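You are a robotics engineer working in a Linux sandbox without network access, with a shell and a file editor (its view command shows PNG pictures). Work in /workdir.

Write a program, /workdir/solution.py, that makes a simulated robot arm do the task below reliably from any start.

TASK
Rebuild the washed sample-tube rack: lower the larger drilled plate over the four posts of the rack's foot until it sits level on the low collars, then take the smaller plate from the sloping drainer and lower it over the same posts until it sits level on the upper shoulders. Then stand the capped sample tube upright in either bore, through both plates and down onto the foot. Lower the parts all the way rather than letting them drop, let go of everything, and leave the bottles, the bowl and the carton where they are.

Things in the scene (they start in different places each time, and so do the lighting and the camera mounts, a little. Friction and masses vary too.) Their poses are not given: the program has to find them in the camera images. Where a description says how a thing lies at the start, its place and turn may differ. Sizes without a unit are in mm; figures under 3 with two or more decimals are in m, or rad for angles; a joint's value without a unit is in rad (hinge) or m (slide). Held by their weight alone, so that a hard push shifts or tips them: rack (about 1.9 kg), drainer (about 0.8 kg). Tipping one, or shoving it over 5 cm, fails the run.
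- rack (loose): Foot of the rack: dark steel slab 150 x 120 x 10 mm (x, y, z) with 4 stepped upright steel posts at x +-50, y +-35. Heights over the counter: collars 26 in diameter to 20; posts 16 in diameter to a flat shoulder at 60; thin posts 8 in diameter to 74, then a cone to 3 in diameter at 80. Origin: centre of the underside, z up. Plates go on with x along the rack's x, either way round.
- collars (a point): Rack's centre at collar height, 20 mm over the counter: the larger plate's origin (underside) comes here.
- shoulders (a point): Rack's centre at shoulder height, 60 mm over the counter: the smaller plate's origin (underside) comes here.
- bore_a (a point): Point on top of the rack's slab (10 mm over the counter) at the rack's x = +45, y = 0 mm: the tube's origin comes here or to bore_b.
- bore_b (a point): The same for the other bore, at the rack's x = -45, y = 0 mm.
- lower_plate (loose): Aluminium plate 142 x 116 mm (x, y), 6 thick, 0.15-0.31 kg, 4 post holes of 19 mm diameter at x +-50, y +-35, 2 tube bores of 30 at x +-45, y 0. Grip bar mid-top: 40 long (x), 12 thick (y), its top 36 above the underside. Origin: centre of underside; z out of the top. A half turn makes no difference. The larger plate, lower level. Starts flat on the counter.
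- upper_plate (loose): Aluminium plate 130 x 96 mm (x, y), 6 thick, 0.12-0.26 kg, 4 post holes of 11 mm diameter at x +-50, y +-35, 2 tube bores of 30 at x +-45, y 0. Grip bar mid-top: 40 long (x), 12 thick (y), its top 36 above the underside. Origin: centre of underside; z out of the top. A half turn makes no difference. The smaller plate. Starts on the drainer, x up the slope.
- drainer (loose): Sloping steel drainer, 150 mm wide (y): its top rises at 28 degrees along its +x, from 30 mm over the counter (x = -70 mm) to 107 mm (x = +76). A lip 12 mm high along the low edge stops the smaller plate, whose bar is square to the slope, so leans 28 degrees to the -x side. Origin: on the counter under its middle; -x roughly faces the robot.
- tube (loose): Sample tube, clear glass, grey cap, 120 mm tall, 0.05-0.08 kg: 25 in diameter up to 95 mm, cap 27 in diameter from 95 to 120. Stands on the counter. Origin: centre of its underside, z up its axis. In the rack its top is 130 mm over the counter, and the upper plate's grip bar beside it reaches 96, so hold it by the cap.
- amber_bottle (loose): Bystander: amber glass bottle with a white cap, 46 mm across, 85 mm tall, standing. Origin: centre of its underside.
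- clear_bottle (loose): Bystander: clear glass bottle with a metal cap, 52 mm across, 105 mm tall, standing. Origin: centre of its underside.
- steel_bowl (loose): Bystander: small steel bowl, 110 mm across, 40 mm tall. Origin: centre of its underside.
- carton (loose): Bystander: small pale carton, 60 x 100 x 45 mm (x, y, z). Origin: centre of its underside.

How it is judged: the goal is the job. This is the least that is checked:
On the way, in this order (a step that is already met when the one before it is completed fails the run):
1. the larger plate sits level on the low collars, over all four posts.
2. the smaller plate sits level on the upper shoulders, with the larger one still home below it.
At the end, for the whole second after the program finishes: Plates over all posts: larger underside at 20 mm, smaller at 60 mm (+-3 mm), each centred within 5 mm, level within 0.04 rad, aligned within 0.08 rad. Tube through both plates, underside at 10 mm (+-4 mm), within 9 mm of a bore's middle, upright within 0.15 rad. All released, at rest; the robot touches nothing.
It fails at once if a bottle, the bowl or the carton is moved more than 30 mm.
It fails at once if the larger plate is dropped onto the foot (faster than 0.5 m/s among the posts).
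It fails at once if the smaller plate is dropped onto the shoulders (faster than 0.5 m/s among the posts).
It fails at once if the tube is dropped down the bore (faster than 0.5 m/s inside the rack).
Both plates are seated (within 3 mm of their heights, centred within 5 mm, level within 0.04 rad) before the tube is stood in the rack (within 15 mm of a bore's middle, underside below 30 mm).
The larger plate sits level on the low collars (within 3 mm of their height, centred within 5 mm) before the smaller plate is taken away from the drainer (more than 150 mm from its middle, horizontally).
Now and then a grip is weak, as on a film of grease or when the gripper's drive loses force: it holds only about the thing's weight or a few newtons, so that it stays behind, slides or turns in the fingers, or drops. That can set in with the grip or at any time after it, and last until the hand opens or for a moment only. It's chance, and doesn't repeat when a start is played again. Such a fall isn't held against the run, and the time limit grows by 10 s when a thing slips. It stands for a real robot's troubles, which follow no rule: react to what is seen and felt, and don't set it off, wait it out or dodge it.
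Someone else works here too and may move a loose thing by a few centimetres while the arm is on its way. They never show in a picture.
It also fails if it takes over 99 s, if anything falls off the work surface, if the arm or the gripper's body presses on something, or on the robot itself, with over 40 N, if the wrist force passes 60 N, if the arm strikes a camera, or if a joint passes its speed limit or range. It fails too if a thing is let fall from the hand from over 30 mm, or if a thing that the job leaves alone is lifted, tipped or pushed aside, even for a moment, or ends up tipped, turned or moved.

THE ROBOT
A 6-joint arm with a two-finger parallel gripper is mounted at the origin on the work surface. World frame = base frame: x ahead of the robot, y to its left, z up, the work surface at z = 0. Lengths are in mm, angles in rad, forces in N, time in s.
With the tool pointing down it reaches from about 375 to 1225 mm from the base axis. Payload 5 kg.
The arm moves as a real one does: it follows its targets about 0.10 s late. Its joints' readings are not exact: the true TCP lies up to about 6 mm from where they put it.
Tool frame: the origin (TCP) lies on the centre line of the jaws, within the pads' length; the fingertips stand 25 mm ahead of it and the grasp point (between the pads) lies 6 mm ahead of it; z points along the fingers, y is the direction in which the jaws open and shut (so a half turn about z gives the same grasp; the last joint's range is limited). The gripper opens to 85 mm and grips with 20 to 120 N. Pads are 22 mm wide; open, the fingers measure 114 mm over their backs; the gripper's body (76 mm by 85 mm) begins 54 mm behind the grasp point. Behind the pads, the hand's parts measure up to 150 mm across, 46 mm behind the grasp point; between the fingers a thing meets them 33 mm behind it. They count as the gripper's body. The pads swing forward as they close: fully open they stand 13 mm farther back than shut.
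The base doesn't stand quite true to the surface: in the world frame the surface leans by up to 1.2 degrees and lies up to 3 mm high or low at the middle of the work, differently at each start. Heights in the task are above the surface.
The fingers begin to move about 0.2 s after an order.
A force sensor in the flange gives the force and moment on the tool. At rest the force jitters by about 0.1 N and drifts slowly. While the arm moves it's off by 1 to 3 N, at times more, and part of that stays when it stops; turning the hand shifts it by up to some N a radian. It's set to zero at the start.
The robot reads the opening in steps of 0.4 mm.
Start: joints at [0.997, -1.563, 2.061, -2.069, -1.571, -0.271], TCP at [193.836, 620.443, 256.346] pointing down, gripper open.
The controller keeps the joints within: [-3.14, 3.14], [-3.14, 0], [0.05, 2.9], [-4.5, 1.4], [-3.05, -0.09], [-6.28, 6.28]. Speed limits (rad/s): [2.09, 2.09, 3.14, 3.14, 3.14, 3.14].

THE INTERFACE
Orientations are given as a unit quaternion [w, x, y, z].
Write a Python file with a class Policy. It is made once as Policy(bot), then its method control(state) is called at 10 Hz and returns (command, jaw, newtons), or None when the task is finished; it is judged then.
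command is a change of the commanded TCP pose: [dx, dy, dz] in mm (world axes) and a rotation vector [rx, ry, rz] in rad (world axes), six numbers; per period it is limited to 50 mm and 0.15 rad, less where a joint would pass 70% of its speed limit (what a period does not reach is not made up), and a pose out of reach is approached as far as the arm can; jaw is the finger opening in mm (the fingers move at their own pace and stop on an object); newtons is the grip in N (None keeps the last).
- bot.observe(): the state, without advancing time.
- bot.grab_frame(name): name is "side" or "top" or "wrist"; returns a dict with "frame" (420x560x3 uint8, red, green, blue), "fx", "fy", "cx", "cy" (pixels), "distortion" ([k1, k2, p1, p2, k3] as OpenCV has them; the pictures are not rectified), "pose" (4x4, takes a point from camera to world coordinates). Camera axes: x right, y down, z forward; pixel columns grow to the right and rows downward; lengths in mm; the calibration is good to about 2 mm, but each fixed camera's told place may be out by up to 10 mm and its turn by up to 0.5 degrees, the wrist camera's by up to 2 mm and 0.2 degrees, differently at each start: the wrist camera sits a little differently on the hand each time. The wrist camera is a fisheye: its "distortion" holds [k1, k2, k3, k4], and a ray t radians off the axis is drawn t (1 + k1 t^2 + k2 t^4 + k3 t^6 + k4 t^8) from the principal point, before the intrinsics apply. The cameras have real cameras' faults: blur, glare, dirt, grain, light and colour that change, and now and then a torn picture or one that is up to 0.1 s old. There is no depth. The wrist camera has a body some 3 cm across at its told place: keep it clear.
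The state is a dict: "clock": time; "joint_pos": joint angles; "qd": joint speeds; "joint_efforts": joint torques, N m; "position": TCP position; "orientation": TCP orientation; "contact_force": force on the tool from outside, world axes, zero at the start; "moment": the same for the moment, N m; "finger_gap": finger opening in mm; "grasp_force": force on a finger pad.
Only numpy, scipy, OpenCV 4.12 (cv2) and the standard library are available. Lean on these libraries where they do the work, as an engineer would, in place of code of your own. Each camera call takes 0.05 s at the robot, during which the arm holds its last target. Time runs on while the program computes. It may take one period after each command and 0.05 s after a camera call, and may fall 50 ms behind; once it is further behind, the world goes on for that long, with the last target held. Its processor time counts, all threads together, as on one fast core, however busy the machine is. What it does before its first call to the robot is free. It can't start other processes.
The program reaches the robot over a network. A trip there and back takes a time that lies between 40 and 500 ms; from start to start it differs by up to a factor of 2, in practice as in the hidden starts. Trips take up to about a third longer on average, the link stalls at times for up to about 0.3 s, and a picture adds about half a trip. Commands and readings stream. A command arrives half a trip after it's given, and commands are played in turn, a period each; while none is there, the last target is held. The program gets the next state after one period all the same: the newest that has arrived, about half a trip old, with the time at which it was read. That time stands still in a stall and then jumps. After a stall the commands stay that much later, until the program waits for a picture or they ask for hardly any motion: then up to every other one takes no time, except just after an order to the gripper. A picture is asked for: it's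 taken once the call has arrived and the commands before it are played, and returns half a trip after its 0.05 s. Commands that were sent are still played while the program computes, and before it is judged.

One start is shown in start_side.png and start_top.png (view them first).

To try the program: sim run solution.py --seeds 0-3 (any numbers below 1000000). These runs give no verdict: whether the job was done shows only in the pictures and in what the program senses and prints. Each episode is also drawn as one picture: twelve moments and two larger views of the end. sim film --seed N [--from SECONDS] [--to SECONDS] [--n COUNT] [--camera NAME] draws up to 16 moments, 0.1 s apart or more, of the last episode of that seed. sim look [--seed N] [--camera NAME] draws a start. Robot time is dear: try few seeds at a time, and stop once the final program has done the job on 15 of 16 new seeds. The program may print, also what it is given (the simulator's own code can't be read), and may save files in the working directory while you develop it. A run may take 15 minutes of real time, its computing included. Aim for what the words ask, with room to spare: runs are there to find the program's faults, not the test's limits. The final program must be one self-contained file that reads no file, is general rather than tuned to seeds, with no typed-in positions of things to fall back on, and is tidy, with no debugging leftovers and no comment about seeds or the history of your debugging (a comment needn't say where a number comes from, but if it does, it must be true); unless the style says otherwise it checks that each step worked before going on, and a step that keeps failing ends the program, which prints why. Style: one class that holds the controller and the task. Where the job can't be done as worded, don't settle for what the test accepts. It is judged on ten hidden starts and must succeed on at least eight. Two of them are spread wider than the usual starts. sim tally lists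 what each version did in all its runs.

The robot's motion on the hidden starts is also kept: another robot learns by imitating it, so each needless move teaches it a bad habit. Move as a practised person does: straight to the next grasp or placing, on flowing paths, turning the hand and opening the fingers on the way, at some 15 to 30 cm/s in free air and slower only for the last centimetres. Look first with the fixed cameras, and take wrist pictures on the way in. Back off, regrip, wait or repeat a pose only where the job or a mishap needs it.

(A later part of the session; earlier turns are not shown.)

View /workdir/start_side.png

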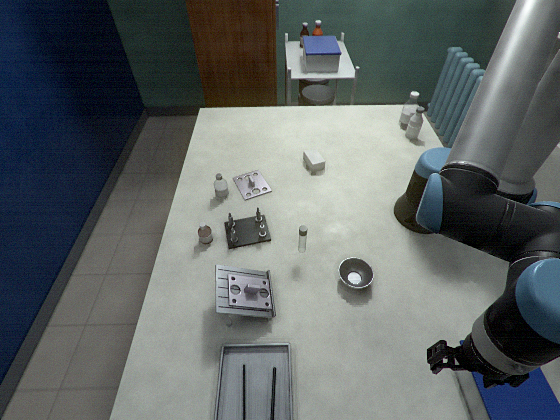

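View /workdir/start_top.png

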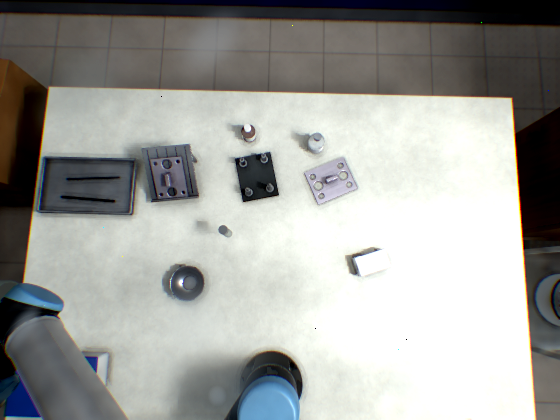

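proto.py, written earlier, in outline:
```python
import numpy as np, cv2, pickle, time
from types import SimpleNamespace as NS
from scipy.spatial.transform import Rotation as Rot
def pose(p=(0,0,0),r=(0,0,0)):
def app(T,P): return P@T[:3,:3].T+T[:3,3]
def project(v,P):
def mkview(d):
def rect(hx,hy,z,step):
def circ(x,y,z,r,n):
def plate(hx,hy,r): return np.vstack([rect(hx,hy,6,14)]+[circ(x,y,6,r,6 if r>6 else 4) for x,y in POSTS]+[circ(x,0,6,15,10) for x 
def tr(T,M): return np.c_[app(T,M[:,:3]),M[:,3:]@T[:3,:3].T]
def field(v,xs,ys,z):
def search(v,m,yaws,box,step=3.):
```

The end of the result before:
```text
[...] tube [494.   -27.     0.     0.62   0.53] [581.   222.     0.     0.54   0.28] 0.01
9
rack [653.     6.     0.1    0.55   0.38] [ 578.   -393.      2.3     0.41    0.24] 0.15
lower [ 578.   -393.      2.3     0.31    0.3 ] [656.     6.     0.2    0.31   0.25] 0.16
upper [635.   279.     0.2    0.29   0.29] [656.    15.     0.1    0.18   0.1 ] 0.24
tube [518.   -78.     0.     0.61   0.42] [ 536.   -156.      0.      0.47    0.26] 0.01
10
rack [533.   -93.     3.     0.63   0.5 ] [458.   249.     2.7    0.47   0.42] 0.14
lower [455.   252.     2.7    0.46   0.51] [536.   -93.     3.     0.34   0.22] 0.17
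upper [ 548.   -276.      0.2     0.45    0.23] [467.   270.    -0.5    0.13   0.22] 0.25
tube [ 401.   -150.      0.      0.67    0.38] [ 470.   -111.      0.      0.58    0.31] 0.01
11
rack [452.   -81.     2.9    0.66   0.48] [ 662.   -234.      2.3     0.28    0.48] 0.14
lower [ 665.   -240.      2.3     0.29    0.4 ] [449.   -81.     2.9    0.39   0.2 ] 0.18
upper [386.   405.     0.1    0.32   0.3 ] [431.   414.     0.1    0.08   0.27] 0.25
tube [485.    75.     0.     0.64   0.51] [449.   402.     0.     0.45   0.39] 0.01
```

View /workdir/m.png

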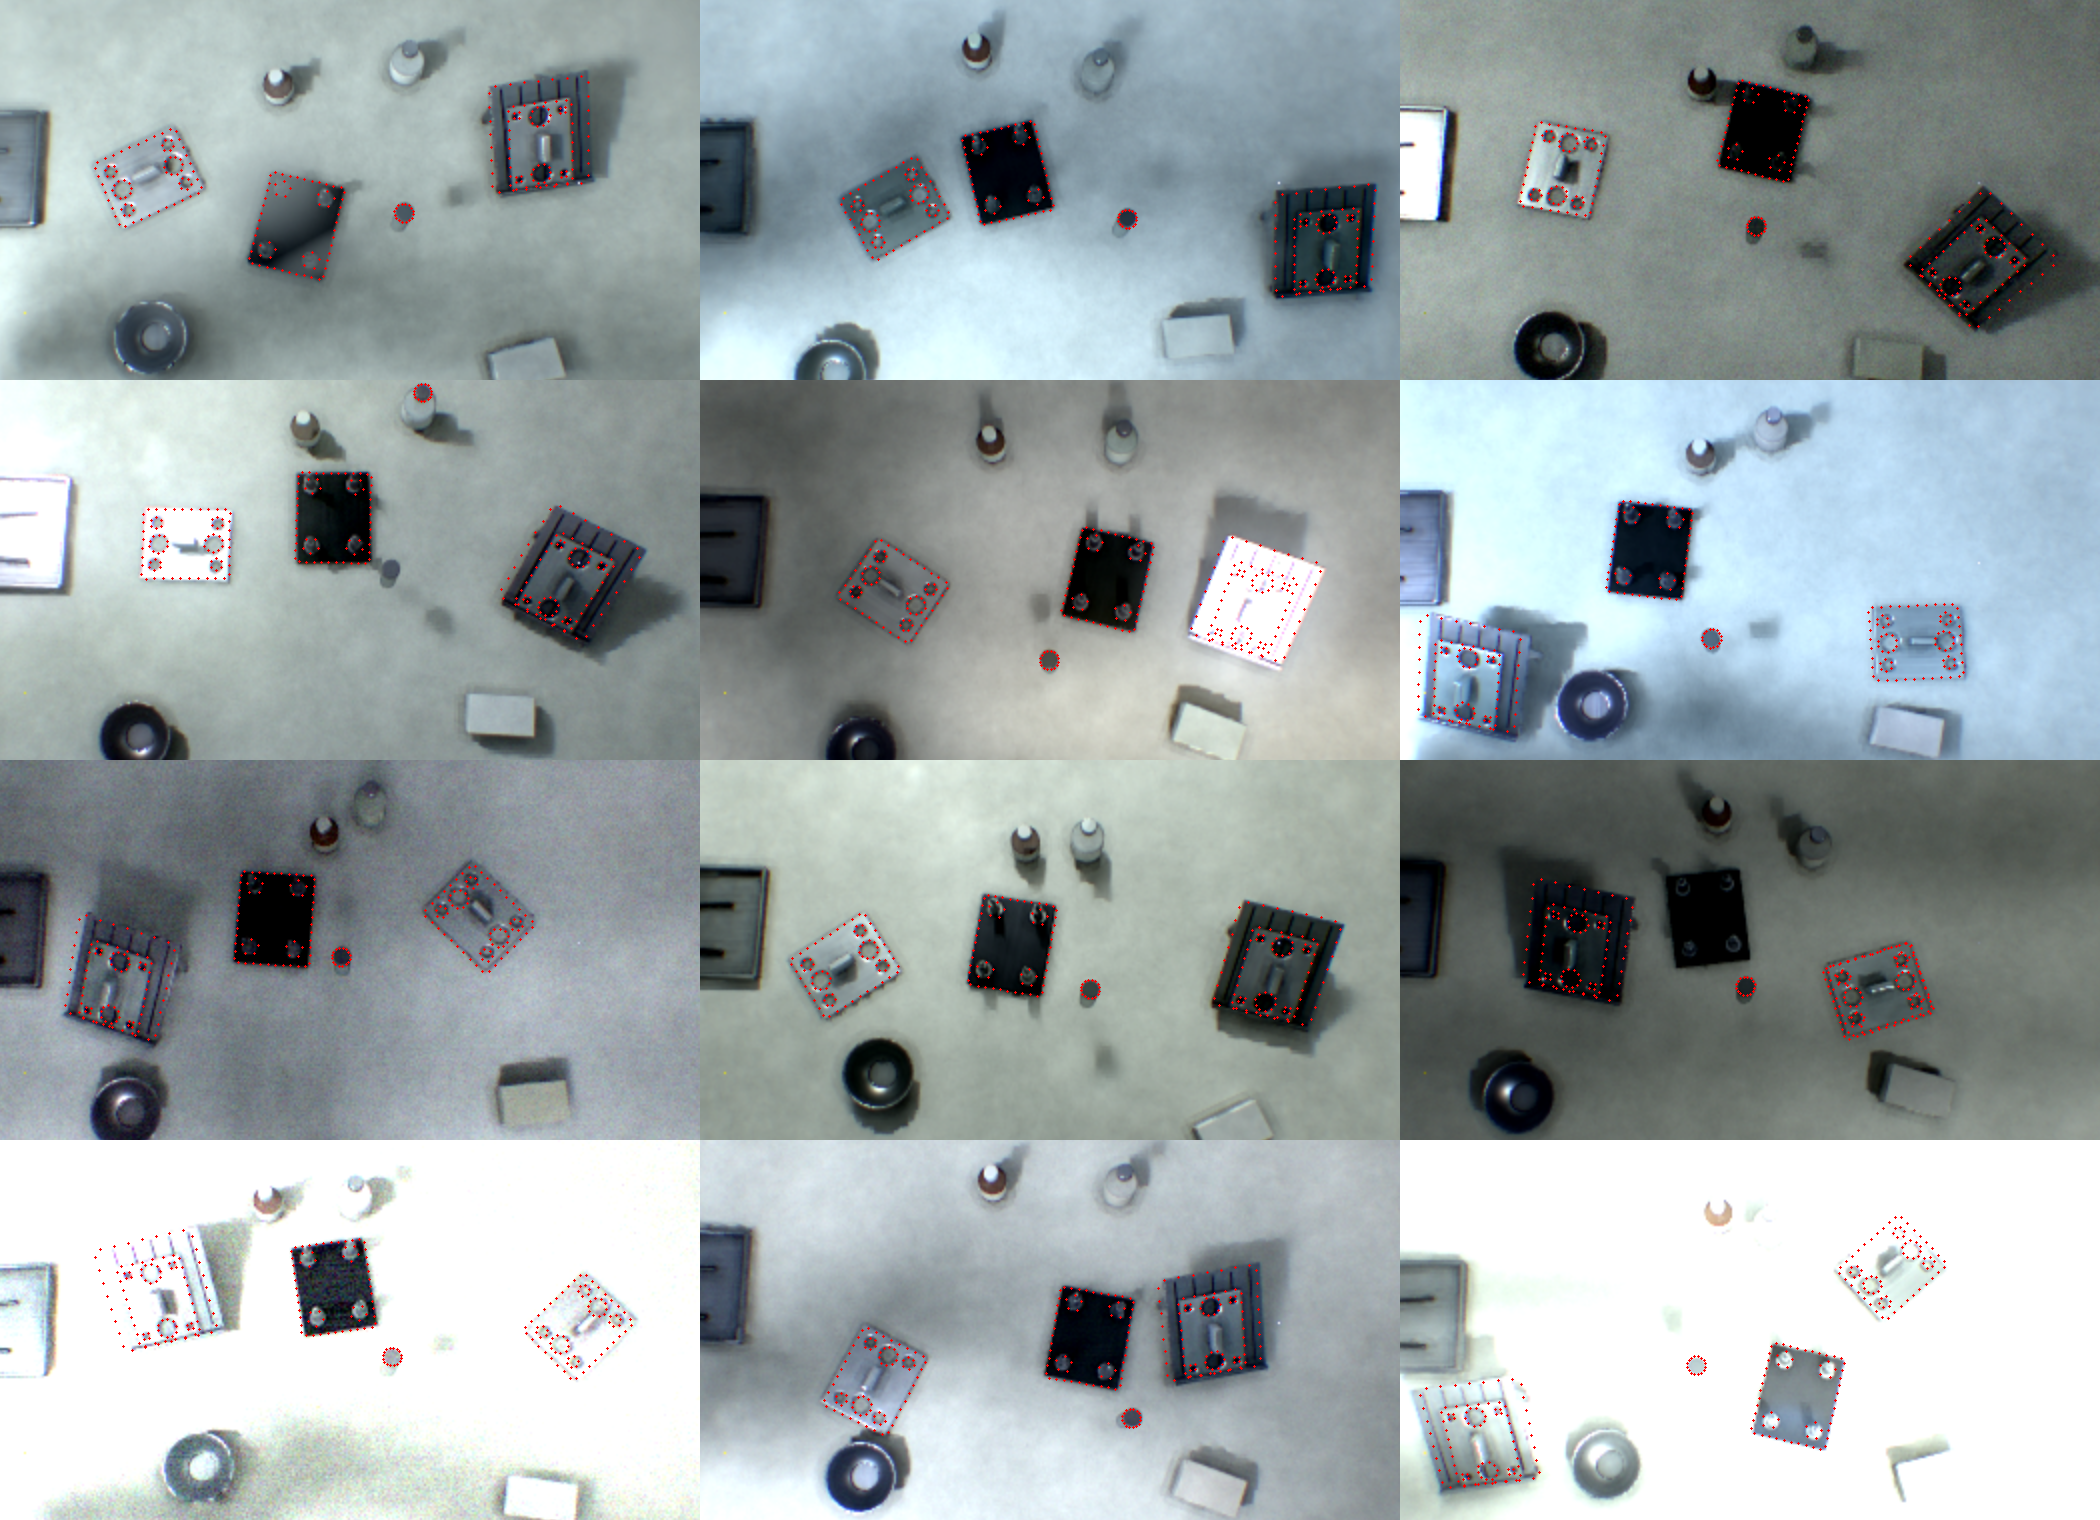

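```bash
cd /workdir; sed '/^if __name__/,$d' proto.py > probe2.py; cat >> probe2.py <<'E'
FLIP=pose(r=(np.pi,0,0))
def yawof(T): return np.arctan2(T[1,0],T[0,0])
class Policy:
    def __init__(s,bot):
        s.bot=bot;s.st=bot.observe();s.cmd=s.tcp();s.log=[];s.pics=[];s.jaw=85;s.g=s.run()
    def tcp(s):
        T=np.eye(4);T[:3,:3]=Rot.from_quat(s.st['orientation'],scalar_first=True).as_matrix();T[:3,3]=s.st['position'];return T
    def control(s,st):
        s.st=st;s.log.append((st,s.cmd.copy(),s.jaw))
        try:T=next(s.g)
        except StopIteration:
            pickle.dump((s.log,s.pics,s.o),open(f'data/p2_{int(s.o["rack"][0,3])}.pkl','wb'));return None
        d=np.r_[T[:3,3]-s.cmd[:3,3],Rot.from_matrix(T[:3,:3]@s.cmd[:3,:3].T).as_rotvec()];s.cmd=T
        return d,s.jaw,60
    def go(s,T,v=250):
        A=s.cmd;d=T[:3,3]-A[:3,3];r=Rot.from_matrix(T[:3,:3]@A[:3,:3].T).as_rotvec()
        n=int(max(np.linalg.norm(d)/v,np.linalg.norm(r)/1.)*15)+3
        for i in range(1,n+1):
            f=i/n;f=f*f*(3-2*f);B=pose(r=r*f)@A;B[:3,3]=A[:3,3]+d*f;yield B
    def wait(s,n):
        for _ in range(n):yield s.cmd
    def pic(s,tag):
        d=s.bot.grab_frame('wrist');s.pics.append((tag,d,s.cmd.copy(),s.bot.observe()));return mkview(d)
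    def run(s):
        o=s.o=coarse(mkview(s.bot.grab_frame('top')),mkview(s.bot.grab_frame('side')))
        for n in('rack','lower'):
            if o[n][0,0]<0:o[n]=o[n]@pose(r=(0,0,np.pi))
        o['upper']=o['upper']@onD
        s.jaw=50
        for n,hs in [('upper',(200,120,80)),('tube',(240,180,160)),('rack',(220,150)),('lower',(220,130,80))]:
            for h in hs:
                yield from s.go(o[n]@pose((0,0,h))@FLIP)
                if h==hs[0]:s.pic(f'{n}{h}mv')
                yield from s.wait(2);v=s.pic(f'{n}{h}')
            if n!='lower':yield from s.go(o[n]@pose((0,0,hs[0]))@FLIP)
        x,y=o['lower'][:2,3];ya=yawof(o['lower'])+np.arange(-.12,.12,.02)
        S=search(v,M['lower'],ya,(x-30,x+30,y-30,y+30),1.5);k,j,i=np.unravel_index(S.argmax(),S.shape)
        L=o['lower']=pose((x-30+1.5*i,y-30+1.5*j,0),(0,0,ya[k]));print(L[:2,3]-[x,y],S.max())
        yield from s.go(L@pose((0,0,40))@FLIP);s.pic('pre');s.jaw=0;yield from s.wait(12);s.pic('grip')
        f0=s.st['contact_force'][2]
        for i in range(30):
            yield pose((0,0,-.3))@s.cmd
            if s.st['contact_force'][2]-f0>15:break
        yield from s.wait(4)
        yield from s.go(L@pose((0,0,190))@FLIP);yield from s.wait(4);s.pic('up')
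        for h in(190,150,130):
            yield from s.go(o['rack']@pose((0,0,h))@FLIP);yield from s.wait(2);s.pic(f'held{h}')
E
sim run probe2.py --seeds 0; sim run probe2.py --seeds 9; ls data
cat > v.py <<'E'
from proto import *
import glob
for k,f in enumerate(sorted(glob.glob('data/p2_*'))):
    log,pics,o=pickle.load(open(f,'rb'))
    ims=[]
    for tag,d,c,st in pics:
        if 'mv' in tag: continue
        im=d['frame'][...,::-1].copy();cv2.putText(im,tag,(5,20),0,.7,(0,0,255),2);ims.append(im)
    ims=ims[1:]
    cv2.imwrite(f'm{k}.png',np.vstack([np.hstack(ims[i*4:i*4+4]) for i in range(4)]))
E
python3 v.py
```

View /workdir/m0.png

View /workdir/m1.png

```text
seed 0: ran (33.35 s, 0.56 s of it while the program computed)
  peaks (forces smoothed over 0.04 s; joint_speed as a share of its limit): {'wrist_N': 42.8, 'joint_speed': 0.38}
  printed:
    [-10.5   0. ] 0.2154916
seed 0 drawn, picture: /workdir/pics/film_13_0.png
1 run
seed 9: ran (33.62 s, 0.51 s of it while the program computed)
  peaks (forces smoothed over 0.04 s; joint_speed as a share of its limit): {'wrist_N': 28.79, 'joint_speed': 0.21}; upsets: ['lower_plate was moved 22 mm at 20.3 s']
  printed:
    [-27.  -19.5] 0.34225574
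seed 9 drawn, picture: /workdir/pics/film_14_9.png
1 run
p2_515.pkl
p2_653.pkl
seed_0.pkl
seed_1.pkl
seed_10.pkl
seed_11.pkl
seed_2.pkl
seed_3.pkl
seed_4.pkl
seed_5.pkl
seed_6.pkl
seed_7.pkl
seed_8.pkl
seed_9.pkl
```

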